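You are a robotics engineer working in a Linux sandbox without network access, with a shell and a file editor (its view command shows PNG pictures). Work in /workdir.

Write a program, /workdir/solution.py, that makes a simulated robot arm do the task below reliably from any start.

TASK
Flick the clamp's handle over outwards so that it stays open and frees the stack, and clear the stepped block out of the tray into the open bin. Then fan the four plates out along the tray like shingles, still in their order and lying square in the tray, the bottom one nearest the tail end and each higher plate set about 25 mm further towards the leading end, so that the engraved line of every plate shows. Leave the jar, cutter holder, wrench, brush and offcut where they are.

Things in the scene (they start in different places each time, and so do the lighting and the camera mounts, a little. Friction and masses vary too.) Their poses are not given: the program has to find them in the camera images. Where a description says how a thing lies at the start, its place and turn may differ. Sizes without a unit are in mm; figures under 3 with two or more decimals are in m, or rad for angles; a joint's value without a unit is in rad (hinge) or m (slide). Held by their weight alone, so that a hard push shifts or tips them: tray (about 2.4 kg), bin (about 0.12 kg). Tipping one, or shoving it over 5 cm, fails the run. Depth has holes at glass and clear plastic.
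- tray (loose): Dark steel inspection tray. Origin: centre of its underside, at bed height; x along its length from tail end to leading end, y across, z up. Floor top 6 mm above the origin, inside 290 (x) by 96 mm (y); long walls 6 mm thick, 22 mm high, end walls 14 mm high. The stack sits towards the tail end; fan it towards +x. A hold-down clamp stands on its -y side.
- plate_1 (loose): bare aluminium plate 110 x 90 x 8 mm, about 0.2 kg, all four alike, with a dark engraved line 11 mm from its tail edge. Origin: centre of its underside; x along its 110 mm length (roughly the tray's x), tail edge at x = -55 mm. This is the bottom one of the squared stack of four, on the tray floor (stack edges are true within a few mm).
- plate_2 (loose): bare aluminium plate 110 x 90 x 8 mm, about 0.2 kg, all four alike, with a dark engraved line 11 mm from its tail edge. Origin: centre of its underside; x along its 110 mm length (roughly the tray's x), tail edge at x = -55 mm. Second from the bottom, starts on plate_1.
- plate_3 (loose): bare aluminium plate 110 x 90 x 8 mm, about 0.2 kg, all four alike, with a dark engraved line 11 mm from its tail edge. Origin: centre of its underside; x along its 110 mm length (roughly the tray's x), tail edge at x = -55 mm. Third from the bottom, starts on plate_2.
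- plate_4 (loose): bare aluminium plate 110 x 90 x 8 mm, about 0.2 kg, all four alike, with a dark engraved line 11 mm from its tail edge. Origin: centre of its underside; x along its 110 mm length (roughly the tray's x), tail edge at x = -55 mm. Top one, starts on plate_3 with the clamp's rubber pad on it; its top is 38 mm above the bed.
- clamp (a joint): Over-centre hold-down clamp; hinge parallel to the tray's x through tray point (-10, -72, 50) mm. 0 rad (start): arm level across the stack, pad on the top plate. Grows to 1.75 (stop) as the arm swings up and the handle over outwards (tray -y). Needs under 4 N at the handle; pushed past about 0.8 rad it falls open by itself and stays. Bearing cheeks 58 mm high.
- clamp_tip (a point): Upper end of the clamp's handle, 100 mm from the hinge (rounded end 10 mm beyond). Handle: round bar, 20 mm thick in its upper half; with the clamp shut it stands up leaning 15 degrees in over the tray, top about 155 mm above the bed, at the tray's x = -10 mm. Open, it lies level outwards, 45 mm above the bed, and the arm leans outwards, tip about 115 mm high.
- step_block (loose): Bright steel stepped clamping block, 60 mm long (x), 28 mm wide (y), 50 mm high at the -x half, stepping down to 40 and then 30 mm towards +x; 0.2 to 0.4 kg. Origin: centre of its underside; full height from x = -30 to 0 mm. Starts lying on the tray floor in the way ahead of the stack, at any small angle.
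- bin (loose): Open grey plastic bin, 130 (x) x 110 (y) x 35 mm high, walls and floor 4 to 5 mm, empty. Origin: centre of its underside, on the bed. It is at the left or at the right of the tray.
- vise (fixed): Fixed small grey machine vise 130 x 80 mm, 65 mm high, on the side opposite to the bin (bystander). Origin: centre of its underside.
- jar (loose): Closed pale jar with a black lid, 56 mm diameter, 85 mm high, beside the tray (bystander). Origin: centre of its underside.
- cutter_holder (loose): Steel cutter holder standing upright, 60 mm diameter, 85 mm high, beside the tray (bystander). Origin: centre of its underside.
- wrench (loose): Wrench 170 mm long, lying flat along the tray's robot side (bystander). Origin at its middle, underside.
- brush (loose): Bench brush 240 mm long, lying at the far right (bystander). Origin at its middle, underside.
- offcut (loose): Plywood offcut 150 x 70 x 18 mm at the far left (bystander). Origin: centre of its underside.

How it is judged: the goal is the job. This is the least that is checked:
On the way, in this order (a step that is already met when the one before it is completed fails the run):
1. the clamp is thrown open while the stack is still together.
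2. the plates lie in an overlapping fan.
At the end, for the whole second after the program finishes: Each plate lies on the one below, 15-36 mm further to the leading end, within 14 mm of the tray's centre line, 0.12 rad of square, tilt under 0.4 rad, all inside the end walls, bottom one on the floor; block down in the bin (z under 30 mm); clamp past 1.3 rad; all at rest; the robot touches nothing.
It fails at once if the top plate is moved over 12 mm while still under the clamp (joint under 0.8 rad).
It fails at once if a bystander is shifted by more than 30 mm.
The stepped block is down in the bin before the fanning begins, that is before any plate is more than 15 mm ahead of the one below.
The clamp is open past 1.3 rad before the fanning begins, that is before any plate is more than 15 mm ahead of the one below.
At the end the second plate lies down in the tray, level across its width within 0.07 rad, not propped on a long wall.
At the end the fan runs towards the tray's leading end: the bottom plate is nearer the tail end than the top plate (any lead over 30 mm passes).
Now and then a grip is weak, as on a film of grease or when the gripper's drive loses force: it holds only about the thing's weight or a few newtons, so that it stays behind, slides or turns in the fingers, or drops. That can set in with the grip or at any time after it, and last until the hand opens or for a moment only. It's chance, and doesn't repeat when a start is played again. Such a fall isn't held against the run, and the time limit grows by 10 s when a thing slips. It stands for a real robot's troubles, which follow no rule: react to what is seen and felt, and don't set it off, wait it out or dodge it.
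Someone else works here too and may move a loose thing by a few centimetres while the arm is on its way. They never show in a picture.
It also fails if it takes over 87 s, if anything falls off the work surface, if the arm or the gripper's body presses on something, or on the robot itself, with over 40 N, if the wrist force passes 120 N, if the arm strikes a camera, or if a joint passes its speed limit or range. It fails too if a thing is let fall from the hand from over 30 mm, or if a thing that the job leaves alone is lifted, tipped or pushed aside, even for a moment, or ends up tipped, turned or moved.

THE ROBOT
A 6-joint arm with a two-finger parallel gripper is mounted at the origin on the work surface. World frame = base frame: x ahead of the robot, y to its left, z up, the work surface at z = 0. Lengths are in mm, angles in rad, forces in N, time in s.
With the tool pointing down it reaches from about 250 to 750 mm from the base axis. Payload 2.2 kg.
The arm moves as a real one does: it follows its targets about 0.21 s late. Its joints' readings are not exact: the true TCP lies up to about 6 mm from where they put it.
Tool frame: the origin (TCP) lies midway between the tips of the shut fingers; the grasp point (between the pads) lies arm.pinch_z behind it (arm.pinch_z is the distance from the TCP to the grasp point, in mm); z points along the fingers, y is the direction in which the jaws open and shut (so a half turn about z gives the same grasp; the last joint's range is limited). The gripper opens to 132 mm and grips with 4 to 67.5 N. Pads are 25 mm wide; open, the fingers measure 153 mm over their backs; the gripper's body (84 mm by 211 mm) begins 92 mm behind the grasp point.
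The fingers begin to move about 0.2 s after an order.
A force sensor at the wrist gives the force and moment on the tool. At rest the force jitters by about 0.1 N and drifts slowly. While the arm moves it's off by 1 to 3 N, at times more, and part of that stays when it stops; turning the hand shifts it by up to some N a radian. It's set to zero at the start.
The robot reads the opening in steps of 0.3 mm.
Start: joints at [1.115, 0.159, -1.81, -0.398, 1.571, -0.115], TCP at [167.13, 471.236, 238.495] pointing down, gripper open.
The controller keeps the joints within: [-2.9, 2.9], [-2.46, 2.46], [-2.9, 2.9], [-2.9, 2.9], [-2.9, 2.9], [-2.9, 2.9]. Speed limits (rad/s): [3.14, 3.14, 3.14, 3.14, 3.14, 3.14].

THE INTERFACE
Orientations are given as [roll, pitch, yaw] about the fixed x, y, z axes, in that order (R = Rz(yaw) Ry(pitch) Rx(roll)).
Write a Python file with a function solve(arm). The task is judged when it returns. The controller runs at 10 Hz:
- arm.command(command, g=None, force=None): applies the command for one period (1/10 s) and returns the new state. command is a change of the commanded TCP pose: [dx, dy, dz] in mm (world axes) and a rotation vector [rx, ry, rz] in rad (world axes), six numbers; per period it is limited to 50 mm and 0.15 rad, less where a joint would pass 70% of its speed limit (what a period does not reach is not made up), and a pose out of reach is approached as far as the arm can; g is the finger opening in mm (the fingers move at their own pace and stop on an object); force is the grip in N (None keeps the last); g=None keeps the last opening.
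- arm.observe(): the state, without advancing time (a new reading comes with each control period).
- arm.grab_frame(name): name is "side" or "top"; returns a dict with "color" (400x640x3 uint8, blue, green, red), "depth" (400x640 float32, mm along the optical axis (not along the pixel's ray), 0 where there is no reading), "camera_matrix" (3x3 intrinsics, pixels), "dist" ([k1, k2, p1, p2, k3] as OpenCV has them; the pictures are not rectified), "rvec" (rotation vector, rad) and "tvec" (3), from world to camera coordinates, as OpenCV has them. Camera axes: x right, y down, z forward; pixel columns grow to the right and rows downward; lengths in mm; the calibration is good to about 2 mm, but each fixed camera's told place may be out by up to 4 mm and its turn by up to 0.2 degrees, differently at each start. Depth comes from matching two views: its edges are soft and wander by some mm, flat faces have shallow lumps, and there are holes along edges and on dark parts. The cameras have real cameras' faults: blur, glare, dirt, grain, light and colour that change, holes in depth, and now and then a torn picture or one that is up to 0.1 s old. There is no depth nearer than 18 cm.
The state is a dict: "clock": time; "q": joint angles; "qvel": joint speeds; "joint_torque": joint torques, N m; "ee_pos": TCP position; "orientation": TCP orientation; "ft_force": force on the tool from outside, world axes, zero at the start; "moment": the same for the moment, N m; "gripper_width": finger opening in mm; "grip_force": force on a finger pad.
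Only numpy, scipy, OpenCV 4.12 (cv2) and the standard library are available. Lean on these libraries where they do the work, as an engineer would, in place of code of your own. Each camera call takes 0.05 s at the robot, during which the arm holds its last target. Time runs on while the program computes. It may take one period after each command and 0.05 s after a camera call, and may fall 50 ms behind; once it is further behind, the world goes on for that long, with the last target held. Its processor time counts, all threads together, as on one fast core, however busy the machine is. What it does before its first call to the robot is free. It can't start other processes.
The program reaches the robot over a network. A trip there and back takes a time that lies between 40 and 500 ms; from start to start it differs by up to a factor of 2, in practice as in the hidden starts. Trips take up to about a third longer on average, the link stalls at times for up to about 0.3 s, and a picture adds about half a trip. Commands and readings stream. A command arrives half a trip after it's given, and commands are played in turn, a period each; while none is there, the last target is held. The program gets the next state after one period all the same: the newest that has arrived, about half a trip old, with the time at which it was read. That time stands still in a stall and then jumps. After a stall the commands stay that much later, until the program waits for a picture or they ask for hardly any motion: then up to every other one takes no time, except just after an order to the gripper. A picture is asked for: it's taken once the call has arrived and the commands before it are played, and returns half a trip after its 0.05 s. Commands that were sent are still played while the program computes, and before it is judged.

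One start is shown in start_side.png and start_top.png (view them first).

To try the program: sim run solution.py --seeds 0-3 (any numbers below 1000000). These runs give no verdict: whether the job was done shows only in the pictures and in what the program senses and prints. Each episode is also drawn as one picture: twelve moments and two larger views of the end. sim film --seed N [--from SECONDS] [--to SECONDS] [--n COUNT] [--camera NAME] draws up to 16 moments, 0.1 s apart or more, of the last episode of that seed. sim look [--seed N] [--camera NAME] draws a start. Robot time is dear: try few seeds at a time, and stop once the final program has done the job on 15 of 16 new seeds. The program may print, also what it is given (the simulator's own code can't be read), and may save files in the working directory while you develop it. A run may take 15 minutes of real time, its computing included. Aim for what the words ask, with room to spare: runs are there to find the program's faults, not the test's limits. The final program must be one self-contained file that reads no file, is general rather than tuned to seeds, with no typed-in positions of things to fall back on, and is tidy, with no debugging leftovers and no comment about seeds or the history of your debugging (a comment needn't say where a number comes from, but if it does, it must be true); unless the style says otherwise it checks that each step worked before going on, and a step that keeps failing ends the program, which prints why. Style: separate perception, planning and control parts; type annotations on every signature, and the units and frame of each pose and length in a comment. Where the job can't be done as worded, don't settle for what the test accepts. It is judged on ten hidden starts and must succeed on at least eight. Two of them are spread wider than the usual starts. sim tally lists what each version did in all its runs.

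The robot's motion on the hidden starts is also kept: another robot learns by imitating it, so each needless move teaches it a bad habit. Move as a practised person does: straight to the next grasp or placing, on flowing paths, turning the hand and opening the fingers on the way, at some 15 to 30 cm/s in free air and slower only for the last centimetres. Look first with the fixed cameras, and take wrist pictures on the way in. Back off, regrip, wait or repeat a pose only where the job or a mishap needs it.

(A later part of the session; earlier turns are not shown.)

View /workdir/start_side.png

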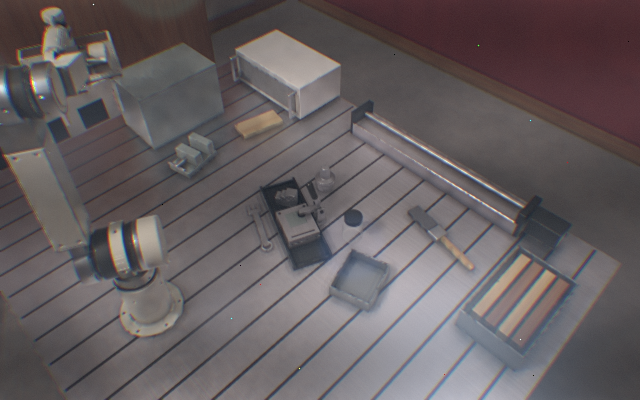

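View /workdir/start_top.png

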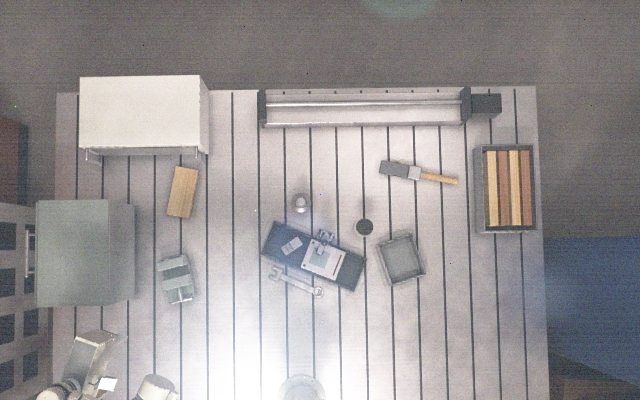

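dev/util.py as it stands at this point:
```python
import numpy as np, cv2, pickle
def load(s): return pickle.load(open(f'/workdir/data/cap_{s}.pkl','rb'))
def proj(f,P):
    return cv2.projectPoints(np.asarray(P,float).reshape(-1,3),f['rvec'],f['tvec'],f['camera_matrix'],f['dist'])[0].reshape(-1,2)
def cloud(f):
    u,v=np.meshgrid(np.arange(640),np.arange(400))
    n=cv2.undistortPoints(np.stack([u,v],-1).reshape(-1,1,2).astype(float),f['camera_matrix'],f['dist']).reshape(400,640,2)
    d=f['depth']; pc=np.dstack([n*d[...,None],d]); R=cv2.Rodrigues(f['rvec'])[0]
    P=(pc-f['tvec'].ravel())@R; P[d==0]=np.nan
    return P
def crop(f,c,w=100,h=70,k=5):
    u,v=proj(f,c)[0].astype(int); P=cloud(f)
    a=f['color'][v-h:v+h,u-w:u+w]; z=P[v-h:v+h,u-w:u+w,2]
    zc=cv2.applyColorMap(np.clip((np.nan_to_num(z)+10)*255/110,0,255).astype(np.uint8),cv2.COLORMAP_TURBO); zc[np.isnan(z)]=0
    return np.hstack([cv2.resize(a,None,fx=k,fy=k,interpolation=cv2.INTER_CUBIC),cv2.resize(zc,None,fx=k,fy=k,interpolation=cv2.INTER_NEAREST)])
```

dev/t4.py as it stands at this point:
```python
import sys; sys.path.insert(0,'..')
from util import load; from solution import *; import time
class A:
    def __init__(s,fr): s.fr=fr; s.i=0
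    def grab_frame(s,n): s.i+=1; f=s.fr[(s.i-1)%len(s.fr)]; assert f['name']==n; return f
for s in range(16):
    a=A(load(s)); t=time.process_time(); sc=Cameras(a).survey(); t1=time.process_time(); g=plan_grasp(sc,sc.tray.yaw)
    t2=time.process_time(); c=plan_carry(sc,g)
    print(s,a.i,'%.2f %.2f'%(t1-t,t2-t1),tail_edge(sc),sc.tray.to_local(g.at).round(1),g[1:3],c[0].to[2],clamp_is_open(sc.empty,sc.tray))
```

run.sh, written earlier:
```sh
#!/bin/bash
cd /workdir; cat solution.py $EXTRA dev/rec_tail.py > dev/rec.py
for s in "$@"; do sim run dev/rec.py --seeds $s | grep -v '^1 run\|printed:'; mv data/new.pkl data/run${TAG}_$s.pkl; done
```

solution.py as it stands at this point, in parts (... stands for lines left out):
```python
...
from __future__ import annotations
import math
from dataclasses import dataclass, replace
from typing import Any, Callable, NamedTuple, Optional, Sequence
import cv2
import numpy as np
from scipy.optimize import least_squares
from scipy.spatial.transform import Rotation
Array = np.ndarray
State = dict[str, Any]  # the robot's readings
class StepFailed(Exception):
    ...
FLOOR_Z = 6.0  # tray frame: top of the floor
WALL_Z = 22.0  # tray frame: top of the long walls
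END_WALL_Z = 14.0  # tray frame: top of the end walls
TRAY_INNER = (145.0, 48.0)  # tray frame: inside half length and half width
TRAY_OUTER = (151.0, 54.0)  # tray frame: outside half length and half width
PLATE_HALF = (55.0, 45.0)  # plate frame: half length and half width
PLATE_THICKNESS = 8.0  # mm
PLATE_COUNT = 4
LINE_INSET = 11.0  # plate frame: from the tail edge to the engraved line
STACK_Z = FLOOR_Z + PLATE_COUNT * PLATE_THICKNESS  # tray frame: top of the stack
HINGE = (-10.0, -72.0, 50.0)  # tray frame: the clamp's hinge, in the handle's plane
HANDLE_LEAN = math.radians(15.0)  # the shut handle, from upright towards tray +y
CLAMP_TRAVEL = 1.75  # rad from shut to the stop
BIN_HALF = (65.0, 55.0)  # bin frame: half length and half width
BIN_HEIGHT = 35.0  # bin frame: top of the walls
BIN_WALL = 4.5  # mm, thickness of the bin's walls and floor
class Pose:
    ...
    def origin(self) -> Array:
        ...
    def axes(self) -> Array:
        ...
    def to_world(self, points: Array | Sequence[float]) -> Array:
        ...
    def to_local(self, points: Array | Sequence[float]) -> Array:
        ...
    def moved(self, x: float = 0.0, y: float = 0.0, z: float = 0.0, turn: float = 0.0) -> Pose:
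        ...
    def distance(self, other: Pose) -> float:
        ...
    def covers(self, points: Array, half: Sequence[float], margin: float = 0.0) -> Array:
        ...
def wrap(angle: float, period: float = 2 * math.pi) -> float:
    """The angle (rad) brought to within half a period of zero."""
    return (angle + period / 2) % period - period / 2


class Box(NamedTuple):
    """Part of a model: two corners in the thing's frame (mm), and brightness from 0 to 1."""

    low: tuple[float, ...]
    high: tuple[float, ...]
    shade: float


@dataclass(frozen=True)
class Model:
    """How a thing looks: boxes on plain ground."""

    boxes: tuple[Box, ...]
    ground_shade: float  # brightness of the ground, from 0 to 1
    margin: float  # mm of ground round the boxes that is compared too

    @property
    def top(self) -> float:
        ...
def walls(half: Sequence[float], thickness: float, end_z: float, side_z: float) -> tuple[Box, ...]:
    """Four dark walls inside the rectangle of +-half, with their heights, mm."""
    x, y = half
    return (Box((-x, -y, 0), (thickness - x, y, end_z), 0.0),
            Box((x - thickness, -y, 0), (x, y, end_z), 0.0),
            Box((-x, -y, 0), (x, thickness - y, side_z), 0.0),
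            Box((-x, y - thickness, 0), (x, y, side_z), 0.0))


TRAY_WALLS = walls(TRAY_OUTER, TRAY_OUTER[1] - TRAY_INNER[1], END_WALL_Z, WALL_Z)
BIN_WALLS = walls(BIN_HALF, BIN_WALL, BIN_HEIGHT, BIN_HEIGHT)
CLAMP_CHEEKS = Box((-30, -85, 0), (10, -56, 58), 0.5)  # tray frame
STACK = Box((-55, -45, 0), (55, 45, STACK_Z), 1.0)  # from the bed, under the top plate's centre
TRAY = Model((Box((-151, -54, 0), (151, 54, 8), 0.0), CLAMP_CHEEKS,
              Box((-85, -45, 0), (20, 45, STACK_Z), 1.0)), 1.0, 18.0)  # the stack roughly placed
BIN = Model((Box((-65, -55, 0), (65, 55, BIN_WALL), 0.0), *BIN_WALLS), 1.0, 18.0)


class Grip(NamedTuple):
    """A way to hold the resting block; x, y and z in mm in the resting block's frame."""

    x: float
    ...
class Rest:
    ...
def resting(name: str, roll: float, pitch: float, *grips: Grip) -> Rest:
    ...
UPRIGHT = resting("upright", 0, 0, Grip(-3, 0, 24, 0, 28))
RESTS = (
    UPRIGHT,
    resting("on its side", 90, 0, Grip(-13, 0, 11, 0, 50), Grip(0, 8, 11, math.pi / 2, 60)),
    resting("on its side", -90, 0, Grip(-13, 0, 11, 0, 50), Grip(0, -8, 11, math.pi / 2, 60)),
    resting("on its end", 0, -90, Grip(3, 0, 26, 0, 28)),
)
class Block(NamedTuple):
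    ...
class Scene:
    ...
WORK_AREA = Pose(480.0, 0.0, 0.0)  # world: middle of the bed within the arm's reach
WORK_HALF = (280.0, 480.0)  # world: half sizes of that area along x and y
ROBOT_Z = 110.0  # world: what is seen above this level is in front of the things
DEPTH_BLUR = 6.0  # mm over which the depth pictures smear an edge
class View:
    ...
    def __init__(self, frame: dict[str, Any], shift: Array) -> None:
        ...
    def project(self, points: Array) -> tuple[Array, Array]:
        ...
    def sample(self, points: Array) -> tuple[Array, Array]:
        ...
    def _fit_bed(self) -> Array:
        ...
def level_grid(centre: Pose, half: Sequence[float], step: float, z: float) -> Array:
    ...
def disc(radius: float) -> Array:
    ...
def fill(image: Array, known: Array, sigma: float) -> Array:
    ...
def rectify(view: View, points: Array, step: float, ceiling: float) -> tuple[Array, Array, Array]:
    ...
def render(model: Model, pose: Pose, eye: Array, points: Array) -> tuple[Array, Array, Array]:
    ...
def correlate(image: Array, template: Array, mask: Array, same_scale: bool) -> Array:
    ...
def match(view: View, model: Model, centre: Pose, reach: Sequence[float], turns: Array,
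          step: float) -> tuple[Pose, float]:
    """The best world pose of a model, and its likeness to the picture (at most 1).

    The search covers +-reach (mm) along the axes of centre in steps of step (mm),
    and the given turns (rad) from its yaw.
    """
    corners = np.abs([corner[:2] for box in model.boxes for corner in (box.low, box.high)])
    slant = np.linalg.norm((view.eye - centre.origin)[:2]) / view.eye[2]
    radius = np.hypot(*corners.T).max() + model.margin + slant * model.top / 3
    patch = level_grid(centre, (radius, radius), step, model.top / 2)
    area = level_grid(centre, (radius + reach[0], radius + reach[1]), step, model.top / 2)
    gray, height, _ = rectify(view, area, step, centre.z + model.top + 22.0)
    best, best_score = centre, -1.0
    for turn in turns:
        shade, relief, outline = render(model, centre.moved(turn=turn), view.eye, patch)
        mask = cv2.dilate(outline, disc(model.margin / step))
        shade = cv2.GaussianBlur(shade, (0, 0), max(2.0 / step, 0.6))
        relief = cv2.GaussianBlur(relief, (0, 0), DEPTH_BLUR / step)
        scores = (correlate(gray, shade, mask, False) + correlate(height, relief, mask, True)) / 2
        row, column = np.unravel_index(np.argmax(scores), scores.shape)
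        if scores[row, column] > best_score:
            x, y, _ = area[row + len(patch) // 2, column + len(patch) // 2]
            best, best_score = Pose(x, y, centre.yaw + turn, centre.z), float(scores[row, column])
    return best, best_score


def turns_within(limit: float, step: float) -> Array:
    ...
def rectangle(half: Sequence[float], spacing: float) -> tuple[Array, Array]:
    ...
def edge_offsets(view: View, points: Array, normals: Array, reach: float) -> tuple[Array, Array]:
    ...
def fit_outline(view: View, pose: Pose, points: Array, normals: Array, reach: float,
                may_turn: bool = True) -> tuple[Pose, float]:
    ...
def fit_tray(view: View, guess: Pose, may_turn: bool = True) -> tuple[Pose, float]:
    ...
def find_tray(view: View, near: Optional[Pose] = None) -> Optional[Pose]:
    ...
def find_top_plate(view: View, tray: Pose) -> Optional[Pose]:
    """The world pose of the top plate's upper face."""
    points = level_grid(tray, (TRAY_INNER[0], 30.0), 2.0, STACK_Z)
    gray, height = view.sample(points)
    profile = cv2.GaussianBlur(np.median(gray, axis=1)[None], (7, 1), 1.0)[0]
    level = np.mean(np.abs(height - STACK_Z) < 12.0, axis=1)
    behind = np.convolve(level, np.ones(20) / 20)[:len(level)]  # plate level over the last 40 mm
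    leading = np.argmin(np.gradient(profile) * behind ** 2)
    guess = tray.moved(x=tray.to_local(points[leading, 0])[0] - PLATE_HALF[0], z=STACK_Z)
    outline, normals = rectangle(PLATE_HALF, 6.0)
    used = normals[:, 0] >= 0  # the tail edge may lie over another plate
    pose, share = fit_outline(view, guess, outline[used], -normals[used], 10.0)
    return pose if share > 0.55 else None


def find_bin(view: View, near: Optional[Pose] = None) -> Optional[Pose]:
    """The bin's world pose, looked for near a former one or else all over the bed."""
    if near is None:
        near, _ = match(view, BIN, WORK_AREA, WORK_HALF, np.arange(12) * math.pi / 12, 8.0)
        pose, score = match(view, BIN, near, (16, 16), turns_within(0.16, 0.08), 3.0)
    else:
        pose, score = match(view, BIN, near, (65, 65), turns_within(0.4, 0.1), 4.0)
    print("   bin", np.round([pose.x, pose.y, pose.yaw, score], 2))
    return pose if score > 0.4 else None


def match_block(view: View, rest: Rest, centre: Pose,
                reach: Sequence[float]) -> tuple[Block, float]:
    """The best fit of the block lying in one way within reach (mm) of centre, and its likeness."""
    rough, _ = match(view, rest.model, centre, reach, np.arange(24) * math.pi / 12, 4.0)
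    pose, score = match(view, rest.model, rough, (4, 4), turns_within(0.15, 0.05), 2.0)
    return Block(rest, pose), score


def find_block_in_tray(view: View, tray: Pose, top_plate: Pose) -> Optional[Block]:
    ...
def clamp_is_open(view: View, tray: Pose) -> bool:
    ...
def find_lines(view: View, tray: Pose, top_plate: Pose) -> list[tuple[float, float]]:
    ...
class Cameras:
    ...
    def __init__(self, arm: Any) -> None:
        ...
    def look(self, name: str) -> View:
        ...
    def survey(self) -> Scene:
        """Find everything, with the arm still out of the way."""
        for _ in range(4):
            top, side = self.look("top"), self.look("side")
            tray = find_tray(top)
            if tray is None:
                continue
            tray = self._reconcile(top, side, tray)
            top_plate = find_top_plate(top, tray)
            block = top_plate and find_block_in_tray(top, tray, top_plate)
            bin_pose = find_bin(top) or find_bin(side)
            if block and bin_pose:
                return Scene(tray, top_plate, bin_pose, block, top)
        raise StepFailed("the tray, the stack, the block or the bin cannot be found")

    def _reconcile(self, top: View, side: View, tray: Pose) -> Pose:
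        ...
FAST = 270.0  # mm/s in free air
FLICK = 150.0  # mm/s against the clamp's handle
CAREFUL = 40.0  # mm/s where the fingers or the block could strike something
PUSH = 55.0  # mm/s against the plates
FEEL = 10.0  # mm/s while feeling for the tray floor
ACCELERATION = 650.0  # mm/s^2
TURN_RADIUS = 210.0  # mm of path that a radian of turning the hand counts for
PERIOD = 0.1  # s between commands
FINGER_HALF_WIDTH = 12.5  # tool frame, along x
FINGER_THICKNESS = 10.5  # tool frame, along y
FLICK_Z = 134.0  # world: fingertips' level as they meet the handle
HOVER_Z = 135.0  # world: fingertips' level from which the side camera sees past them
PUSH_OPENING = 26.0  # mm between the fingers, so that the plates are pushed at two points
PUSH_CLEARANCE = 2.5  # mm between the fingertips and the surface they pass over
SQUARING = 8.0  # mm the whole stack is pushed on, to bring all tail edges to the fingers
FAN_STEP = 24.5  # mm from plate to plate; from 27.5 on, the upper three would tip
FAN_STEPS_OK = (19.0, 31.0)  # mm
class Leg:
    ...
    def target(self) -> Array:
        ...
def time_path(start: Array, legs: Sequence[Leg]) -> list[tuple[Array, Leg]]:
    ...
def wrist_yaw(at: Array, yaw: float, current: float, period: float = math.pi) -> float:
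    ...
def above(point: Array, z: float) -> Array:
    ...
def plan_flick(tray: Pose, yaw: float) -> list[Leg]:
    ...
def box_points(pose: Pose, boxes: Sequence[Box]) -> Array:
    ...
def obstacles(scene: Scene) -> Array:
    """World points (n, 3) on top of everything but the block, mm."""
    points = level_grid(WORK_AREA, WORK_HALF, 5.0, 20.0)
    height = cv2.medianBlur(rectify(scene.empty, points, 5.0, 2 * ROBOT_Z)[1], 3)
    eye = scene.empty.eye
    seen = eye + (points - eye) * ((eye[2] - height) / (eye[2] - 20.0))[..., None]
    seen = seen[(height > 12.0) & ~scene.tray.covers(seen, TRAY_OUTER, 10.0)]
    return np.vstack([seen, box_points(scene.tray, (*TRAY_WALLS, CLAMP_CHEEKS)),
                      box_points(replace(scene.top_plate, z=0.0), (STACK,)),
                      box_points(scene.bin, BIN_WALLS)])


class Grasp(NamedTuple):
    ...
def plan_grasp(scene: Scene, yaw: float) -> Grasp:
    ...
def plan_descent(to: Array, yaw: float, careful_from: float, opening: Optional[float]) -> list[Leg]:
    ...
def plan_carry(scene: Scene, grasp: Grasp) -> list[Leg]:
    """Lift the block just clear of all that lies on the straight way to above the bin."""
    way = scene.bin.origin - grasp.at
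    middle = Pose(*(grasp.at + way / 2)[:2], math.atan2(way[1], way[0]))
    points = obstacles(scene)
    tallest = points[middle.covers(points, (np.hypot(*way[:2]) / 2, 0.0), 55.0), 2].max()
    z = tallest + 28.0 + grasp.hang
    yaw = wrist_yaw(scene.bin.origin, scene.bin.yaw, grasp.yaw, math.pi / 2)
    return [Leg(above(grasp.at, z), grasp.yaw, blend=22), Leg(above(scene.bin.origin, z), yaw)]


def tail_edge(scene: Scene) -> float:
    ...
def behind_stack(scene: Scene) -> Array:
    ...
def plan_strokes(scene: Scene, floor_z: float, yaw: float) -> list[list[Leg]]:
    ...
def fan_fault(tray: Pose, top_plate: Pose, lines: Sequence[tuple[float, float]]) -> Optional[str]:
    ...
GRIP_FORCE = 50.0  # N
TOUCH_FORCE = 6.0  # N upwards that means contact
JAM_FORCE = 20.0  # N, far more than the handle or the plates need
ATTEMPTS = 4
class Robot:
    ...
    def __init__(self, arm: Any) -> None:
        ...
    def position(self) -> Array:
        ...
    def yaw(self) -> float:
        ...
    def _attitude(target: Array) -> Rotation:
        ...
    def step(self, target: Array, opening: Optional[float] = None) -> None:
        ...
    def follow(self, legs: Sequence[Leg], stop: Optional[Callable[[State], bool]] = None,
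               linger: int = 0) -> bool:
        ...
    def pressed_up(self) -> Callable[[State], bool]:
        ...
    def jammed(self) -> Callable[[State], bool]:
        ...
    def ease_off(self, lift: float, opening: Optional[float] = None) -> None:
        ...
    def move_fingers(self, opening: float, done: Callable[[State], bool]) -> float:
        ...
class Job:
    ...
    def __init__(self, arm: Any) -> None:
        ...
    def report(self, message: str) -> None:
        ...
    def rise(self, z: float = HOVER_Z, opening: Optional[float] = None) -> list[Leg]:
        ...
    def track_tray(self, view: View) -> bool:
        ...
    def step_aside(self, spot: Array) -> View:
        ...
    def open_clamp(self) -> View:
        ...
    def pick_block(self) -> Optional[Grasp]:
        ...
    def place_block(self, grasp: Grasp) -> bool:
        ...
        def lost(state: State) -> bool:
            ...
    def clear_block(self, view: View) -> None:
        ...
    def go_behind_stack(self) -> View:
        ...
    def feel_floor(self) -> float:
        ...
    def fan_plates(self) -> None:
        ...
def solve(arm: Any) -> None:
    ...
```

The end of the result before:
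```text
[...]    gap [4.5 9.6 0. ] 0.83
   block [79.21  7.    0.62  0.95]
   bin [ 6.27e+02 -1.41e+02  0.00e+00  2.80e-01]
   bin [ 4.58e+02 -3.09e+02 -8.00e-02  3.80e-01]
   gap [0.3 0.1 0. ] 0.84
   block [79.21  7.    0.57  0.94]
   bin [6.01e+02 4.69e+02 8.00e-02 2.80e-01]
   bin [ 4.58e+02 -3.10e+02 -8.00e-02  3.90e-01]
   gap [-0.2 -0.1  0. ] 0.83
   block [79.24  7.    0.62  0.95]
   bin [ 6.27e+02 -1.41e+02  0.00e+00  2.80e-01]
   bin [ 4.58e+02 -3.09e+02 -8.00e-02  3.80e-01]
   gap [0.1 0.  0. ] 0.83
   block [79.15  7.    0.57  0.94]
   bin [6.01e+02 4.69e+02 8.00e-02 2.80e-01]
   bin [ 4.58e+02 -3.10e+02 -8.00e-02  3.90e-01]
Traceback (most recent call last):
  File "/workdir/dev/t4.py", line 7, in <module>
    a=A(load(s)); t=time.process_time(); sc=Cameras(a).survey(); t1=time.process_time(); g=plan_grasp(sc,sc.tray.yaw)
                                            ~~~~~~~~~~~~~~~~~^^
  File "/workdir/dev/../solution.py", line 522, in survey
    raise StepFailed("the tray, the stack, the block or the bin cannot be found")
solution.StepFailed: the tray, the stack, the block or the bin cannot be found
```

```bash
cd /workdir/dev; cat > t5.py <<'E'
import sys; sys.path.insert(0,'..')
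from util import load; from solution import *; import time
B=[(449,-327),(304,375),(487,329),(441,307),(410,364),(359,-304),(360,291),(352,232),(476,-421),(456,373),(354,-245),(352,-376),(327,319),(459,273),(390,389),(476,-270)]
def edges(im,s):
    im=cv2.GaussianBlur(im,(0,0),s); return np.sqrt(np.hypot(*np.gradient(im))).astype(np.float32)
for cam in (0,1):
 for s in range(16):
    view=View(load(s)[cam],np.zeros(3)); model=BIN; step=6.; centre=WORK_AREA
    radius=115; patch = level_grid(centre, (radius, radius), step, model.top / 2)
    area = level_grid(centre, (radius + 280, radius + 480), step, model.top / 2)
    gray, height, _ = rectify(view, area, step, 110)
    e=edges(gray,.6)*10
    M=[]
    for turn in np.arange(18)*np.pi/18:
        shade, relief, outline = render(model, centre.moved(turn=turn), view.eye, patch)
        mask = cv2.dilate(outline, disc(model.margin / step))
        M.append([correlate(gray,cv2.GaussianBlur(shade,(0,0),.6),mask,False),correlate(height,cv2.GaussianBlur(relief,(0,0),1.),mask,True),correlate(height,cv2.GaussianBlur(relief,(0,0),1.),mask,False),correlate(e,edges(shade,.6),mask,False)])
    M=np.array(M); h=len(patch)//2; P=area[h:-h,h:-h]; near=np.hypot(P[...,0]-B[s][0],P[...,1]-B[s][1])
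    out=[]
    for w in [(1,0,0,0),(0,1,0,0),(0,0,1,0),(0,0,0,1),(.5,.5,0,0),(.2,.8,0,0),(.2,.5,0,.3)]:
        sc=np.tensordot(M,w,(1,0)).max(0); out.append('%.2f/%.2f'%(sc[near<18].max(),sc[near>30].max()))
    print(cam,s,*out,sep='  ')
E
python3 t5.py
```

```text
0  0  0.77/0.70  0.57/0.42  0.61/0.44  0.65/0.49  0.66/0.41  0.60/0.40  0.63/0.33
0  1  0.64/0.73  0.60/0.33  0.66/0.43  0.61/0.63  0.61/0.39  0.60/0.30  0.60/0.32
0  2  0.58/0.76  0.61/0.42  0.63/0.43  0.56/0.63  0.59/0.38  0.59/0.37  0.58/0.34
0  3  0.60/0.73  0.53/0.34  0.59/0.44  0.57/0.54  0.48/0.36  0.51/0.25  0.50/0.30
0  4  0.64/0.77  0.57/0.36  0.63/0.42  0.60/0.61  0.60/0.37  0.58/0.30  0.59/0.33
0  5  0.76/0.72  0.61/0.33  0.65/0.41  0.68/0.62  0.67/0.37  0.64/0.33  0.64/0.35
0  6  0.60/0.72  0.55/0.36  0.62/0.45  0.55/0.48  0.51/0.36  0.53/0.36  0.49/0.30
0  7  0.67/0.73  0.60/0.30  0.64/0.44  0.60/0.56  0.60/0.41  0.60/0.33  0.56/0.38
0  8  0.55/0.73  0.54/0.28  0.63/0.45  0.59/0.53  0.51/0.37  0.53/0.26  0.53/0.32
0  9  0.36/0.69  0.51/0.39  0.58/0.44  0.56/0.52  0.36/0.34  0.45/0.33  0.40/0.29
0  10  0.80/0.70  0.47/0.32  0.52/0.42  0.71/0.54  0.64/0.39  0.54/0.31  0.61/0.31
0  11  0.55/0.74  0.55/0.36  0.59/0.42  0.50/0.49  0.43/0.43  0.49/0.34  0.45/0.32
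0  12  0.78/0.79  0.52/0.39  0.55/0.41  0.67/0.65  0.65/0.42  0.57/0.40  0.61/0.35
0  13  0.70/0.72  0.56/0.39  0.63/0.42  0.62/0.55  0.63/0.40  0.59/0.39  0.60/0.33
0  14  0.58/0.75  0.59/0.32  0.67/0.42  0.46/0.60  0.51/0.37  0.56/0.31  0.50/0.33
0  15  0.67/0.70  0.57/0.38  0.62/0.43  0.61/0.57  0.61/0.39  0.58/0.38  0.58/0.32
1  0  0.74/0.65  0.84/0.43  0.84/0.43  0.64/0.48  0.78/0.44  0.81/0.43  0.74/0.42
1  1  0.17/0.63  0.77/0.46  0.77/0.46  0.30/0.47  0.38/0.35  0.61/0.34  0.42/0.29
1  2  0.65/0.64  0.81/0.42  0.81/0.42  0.61/0.45  0.73/0.42  0.78/0.39  0.69/0.33
1  3  0.70/0.67  0.70/0.43  0.70/0.44  0.58/0.47  0.68/0.41  0.69/0.38  0.64/0.29
1  4  0.49/0.60  0.78/0.45  0.78/0.45  0.44/0.45  0.55/0.40  0.69/0.38  0.57/0.32
1  5  0.73/0.60  0.84/0.33  0.84/0.40  0.65/0.49  0.78/0.39  0.82/0.33  0.75/0.36
1  6  0.30/0.61  0.78/0.39  0.79/0.39  0.36/0.49  0.42/0.42  0.63/0.32  0.46/0.36
1  7  0.64/0.64  0.82/0.48  0.82/0.48  0.58/0.51  0.66/0.40  0.75/0.45  0.63/0.35
1  8  0.76/0.66  0.81/0.48  0.81/0.48  0.57/0.45  0.75/0.46  0.78/0.47  0.69/0.38
1  9  0.24/0.68  0.78/0.48  0.78/0.48  0.34/0.43  0.31/0.39  0.59/0.36  0.38/0.29
1  10  0.79/0.64  0.80/0.31  0.81/0.36  0.69/0.53  0.77/0.41  0.79/0.32  0.73/0.34
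1  11  0.70/0.63  0.83/0.40  0.83/0.41  0.60/0.48  0.76/0.43  0.79/0.40  0.73/0.34
1  12  0.65/0.63  0.79/0.39  0.79/0.41  0.51/0.52  0.71/0.44  0.76/0.41  0.64/0.40
1  13  0.68/0.68  0.82/0.44  0.82/0.44  0.57/0.60  0.75/0.45  0.79/0.42  0.71/0.48
1  14  0.24/0.65  0.79/0.32  0.79/0.34  0.40/0.45  0.48/0.40  0.65/0.33  0.49/0.29
1  15  0.71/0.58  0.82/0.39  0.82/0.40  0.63/0.51  0.72/0.41  0.78/0.40  0.69/0.39
```

```bash
cd /workdir; python3 - <<'E'
s=open('solution.py').read()
def rep(a,b):
    global s
    assert s.count(a)==1,a
    s=s.replace(a,b)
rep('''compared too

''','''compared too
    depth_share: float = 0.5  # how much of a likeness rests on depth, the rest on brightness

''')
rep("*BIN_WALLS), 1.0, 18.0)","*BIN_WALLS), 1.0, 18.0, 0.9)")
rep('''          step: float) -> tuple[Pose, float]:
    """The best world''','''          step: float, ceiling: float = ROBOT_Z) -> tuple[Pose, float]:
    """The best world''')
rep('''    and the given turns (rad) from its yaw.
''','''    and the given turns (rad) from its yaw. What shows above ceiling (world z, mm) is left out.
''')
rep("step, centre.z + model.top + 22.0)","step, ceiling)")
rep("        scores = (correlate(gray, shade, mask, False) + correlate(height, relief, mask, True)) / 2\n",
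"""        scores = ((1 - model.depth_share) * correlate(gray, shade, mask, False)
                  + model.depth_share * correlate(height, relief, mask, True))
""")
rep("np.arange(12) * math.pi / 12, 8.0)","np.arange(16) * math.pi / 16, 6.0)")
rep("turns_within(0.4, 0.1), 4.0)","turns_within(0.4, 0.1), 4.0,\n                            ceiling=BIN_HEIGHT + 15.0)")
rep("return pose if score > 0.4 else None","return pose if score > 0.45 else None")
rep("find_bin(top) or find_bin(side)","find_bin(side) or find_bin(top)")
rep('''    rough, _ = match(view, rest.model, centre, reach, np.arange(24) * math.pi / 12, 4.0)
    pose, score = match(view, rest.model, rough, (4, 4), turns_within(0.15, 0.05), 2.0)
''','''    ceiling = centre.z + rest.model.top + 22.0
    rough, _ = match(view, rest.model, centre, reach, np.arange(24) * math.pi / 12, 4.0, ceiling)
    pose, score = match(view, rest.model, rough, (4, 4), turns_within(0.15, 0.05), 2.0, ceiling)
''')
a=s.index("    points = level_grid(tray, (TRAY_INNER[0], 30.0)"); b=s.index("    guess = tray.moved(x=tray.to_local(points[leading")
s=s[:a]+'''    points = level_grid(tray, (TRAY_INNER[0], 38.0), 2.0, STACK_Z)
    gray, height, _ = rectify(view, points, 2.0, ROBOT_Z)
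    darkening = -np.gradient(cv2.GaussianBlur(np.median(gray, axis=1)[None], (7, 1), 1.0)[0])
    level = np.mean(np.abs(height - STACK_Z) < 12.0, axis=1)
    behind = np.convolve(level, np.ones(35) / 35)[:len(level)]  # plate level over the last 70 mm
    leading = np.argmax(darkening * behind ** 4)
'''+s[b:]
rep("np.round([pose.x, pose.y, pose.yaw, score], 2))","'%.0f %.0f %.2f sc %.2f' % (pose.x, pose.y, pose.yaw, score))")
open('solution.py','w').write(s)
E
cd dev; OMP_NUM_THREADS=1 python3 t4.py | sed 's/np.float64//g' | paste - - - - - | cut -c1-250
```

```text
   gap [-6.7  6.   0. ] 0.71	   block [96.21 -0.52 -2.93  0.88]	   bin 445 -327 3.03 sc 0.87	   clamp 1.0	0 2 0.23 0.00 -82.71104794349971 [99.1  0.1 30. ] ((1.374349155447594), (64.0)) 90.0 False
   gap [-11.8   2.7   0. ] 0.73	   block [89.25 -5.73  0.57  0.93]	   bin 309 371 2.83 sc 0.74	   clamp 1.03	1 2 0.23 0.00 -94.49021341877912 [86.7 -7.4 30. ] ((2.5200118349555467), (64.0)) 87.0 False
   gap [5.1 2.1 0. ] 0.82	   block [80.8   1.93  0.36  0.9 ]	   bin 483 330 0.00 sc 0.83	   clamp 1.06	2 2 0.23 0.00 -84.3684116000452 [78.   0.9 30. ] ((1.5879328927485754), (64.0)) 90.0 False
   gap [-0.5  0.3  0. ] 0.63	   block [87.03 -4.    3.03  0.88]	   bin 441 305 2.87 sc 0.78	   clamp 1.0	3 2 0.23 0.00 -96.94639538060477 [90.  -4.3 30. ] ((1.5292708634332586), (64.0)) 87.0 False
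   gap [-0.1  0.5  0. ] 0.47	   block [87.47 10.27 -0.47  0.93]	   bin 408 366 2.87 sc 0.82	   clamp 1.01	4 2 0.23 0.00 -86.0652813552541 [84.8 11.6 30. ] ((0.74118176373217), (64.0)) 90.0 False
   gap [ 1.6 -0.2  0. ] 0.92	   block [73.06 -2.27  0.52  0.93]	   bin 359 -309 0.12 sc 0.83	   clamp 1.04	5 2 0.23 0.00 -98.87842126433691 [70.5 -3.8 30. ] ((1.9112916726461688), (64.0)) 90.0 False
   gap [ 4.7 -2.9  0. ] 0.86	   block [84.75 -8.    0.    0.91]	   bin 360 288 3.03 sc 0.73	   clamp 0.92	6 2 0.22 0.00 -81.49795831966169 [81.8 -8.  30. ] ((1.4652561343182395), (64.0)) 90.0 False
   gap [4.  2.7 0. ] 0.8	   block [97.48  2.    1.47  0.9 ]	   bin 354 234 2.91 sc 0.83	   clamp 0.81	7 2 0.23 0.00 -92.03358064324746 [97.2 -1.  30. ] ((2.814379443825102), (64.0)) 87.0 False
   gap [-4.5  4.2  0. ] 0.79	   block [91.82 -7.48 -0.26  0.91]	   bin 475 -423 2.75 sc 0.88	   clamp 1.03	8 2 0.22 0.00 -83.50002966419338 [88.9 -6.7 30. ] ((1.549053030500529), (64.0)) 90.0 False
   gap [4.5 9.6 0. ] 0.83	   block [79.2   7.    0.62  0.95]	   bin 449 375 3.03 sc 0.71	   clamp 1.02	9 2 0.23 0.00 -85.14520324577491 [76.8  5.2 30. ] ((2.423868978274412), (64.0)) 90.0 False
   gap [ 4.5 -0.3  0. ] 0.56	   block [91.79  1.    0.57  0.91]	   bin 351 -245 0.12 sc 0.82	   clamp 1.04	10 2 0.22 0.00 -90.89008311212173 [89.3 -0.6 30. ] ((1.8347870463945537), (64.0)) 90.0 False
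   gap [ 4.5 -5.8  0. ] 0.7	   block [93.24 -6.    0.    0.87]	   bin 352 -380 2.95 sc 0.85	   clamp 1.0	11 2 0.22 0.00 -96.52765501926649 [90.2 -6.  30. ] ((1.177814903200675), (64.0)) 158.01277923583984 False
   gap [0.  7.9 0. ] 0.79	   block [86.82 11.    0.47  0.94]	   bin 322 316 0.12 sc 0.80	   clamp 1.0	12 2 0.22 0.00 -93.89020339194983 [84.2  9.6 30. ] ((1.7723445301942655), (64.0)) 87.0 False
   gap [-2.3  6.7  0. ] 0.92	   block [7.714e+01 8.000e+00 5.000e-02 9.300e-01]	   bin 451 267 0.36 sc 0.83	   clamp 0.98	13 2 0.22 0.00 -96.72948544716286 [74.1  7.9 30. ] ((1.4212542365611782), (64.0)) 90.0 False
   gap [-5.2  1.3  0. ] 0.73	   block [83.37  8.   -0.16  0.92]	   bin 388 382 0.20 sc 0.77	   clamp 0.99	14 2 0.22 0.00 -88.26755120652457 [80.4  8.5 30. ] ((1.7125820472771132), (64.0)) 90.0 False
   gap [-4.6 -3.6  0. ] 0.62	   block [76.86  4.   -1.52  0.93]	   bin 471 -271 3.03 sc 0.85	   clamp 1.0	15 2 0.22 0.00 -89.28976831306457 [78.2  7.1 30. ] ((-0.33145773445826254), (61.0)) 110.0 False
```

```bash
cd /workdir; python3 - <<'E'
s=open('solution.py').read()
def rep(a,b):
    global s
    assert s.count(a)==1,a
    s=s.replace(a,b)
rep('''STACK = Box(''','''CLAMP_OPEN = (Box((-22, -98, 0), (2, -64, 120), 0.5),  # tray frame: the raised arm
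              Box((-20, -182, 0), (0, -98, 55), 0.0))  # and the handle
STACK = Box(''')
rep('''    seen = seen[(height > 12.0) & ~scene.tray.covers(seen, TRAY_OUTER, 10.0)]
    return np.vstack([seen, box_points(scene.tray, (*TRAY_WALLS, CLAMP_CHEEKS)),''','''    modelled = (scene.tray.covers(seen, TRAY_OUTER, 10.0)
                | scene.tray.moved(*HINGE).covers(seen, (35.0, 30.0)))
    return np.vstack([seen[(height > 12.0) & ~modelled],
                      box_points(scene.tray, (*TRAY_WALLS, CLAMP_CHEEKS, *CLAMP_OPEN)),''')
rep("0.0), 55.0), 2]","0.0), 45.0), 2]")
open('solution.py','w').write(s)
E
dev/run.sh 0 7 9 15
```

```text
seed 0: ran (22.82 s, 0.33 s of it while the program computed)
  peaks (forces smoothed over 0.04 s; joint_speed as a share of its limit): {'wrist_N': 23.6, 'joint_speed': 0.26}
       gap [-6.7  6.   0. ] 0.71
       block [96.21 -0.52 -2.93  0.88]
       bin 445 -327 3.03 sc 0.87
       clamp 0.26
      5.7 s  the clamp is open
       block [102.14   0.     0.11   0.72]
       bin 445 -327 3.03 sc 0.65
     12.0 s  the block is in the bin
       plate [-27.7   2.   38. ] [-27.7   1.8  38. ]
       floor 5.3
       fan [12.7 25.5 23.5] [ 0.    0.    0.   -0.02] err -4.8 [ 0.5 -0. ] the steps are [12.7 25.5 23.5] mm
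     21.1 s  the plates are fanned
seed 0 drawn, picture: /workdir/pics/film_19_0.png
seed 7: ran (24.53 s, 0.42 s of it while the program computed)
  peaks (forces smoothed over 0.04 s; joint_speed as a share of its limit): {'wrist_N': 22.99, 'joint_speed': 0.34}
       gap [4.  2.7 0. ] 0.8
       block [97.48  2.    1.47  0.9 ]
       bin 354 234 2.91 sc 0.83
       clamp 0.39
      6.1 s  the clamp is open
       block [95.42  3.48  1.41  0.73]
       bin 354 234 2.91 sc 0.69
     12.2 s  the block is in the bin
       plate [-37.    1.3  38. ] [-37.    1.1  38. ]
       floor 5.3
     22.7 s  the tray is now seen 9 mm away
       fan [20.7 24.9 23.4] [0.02 0.02 0.02 0.  ] err -14.2 [-2.37  0.01] None
     22.7 s  the plates are fanned
seed 7 drawn, picture: /workdir/pics/film_20_7.png
seed 9: ran (13.83 s, 0.33 s of it while the program computed)
  peaks (forces smoothed over 0.04 s; joint_speed as a share of its limit): {'wrist_N': 2.38, 'joint_speed': 0.27}
       gap [4.5 9.6 0. ] 0.83
       block [79.2   7.    0.62  0.95]
       bin 449 375 3.03 sc 0.71
       clamp 0.43
      6.0 s  the clamp is open
       block [79.66  7.27  0.47  0.84]
    Stopped: block lost
seed 9 drawn, picture: /workdir/pics/film_21_9.png
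seed 15: ran (15.06 s, 0.34 s of it while the program computed)
  peaks (forces smoothed over 0.04 s; joint_speed as a share of its limit): {'wrist_N': 2.39, 'joint_speed': 0.42}
       gap [-4.6 -3.6  0. ] 0.62
       block [76.86  4.   -1.52  0.93]
       bin 471 -271 3.03 sc 0.85
       clamp 0.7
      6.2 s  the clamp is open
       block [74.86  6.   -1.52  0.83]
    Stopped: block lost
seed 15 drawn, picture: /workdir/pics/film_22_15.png
```

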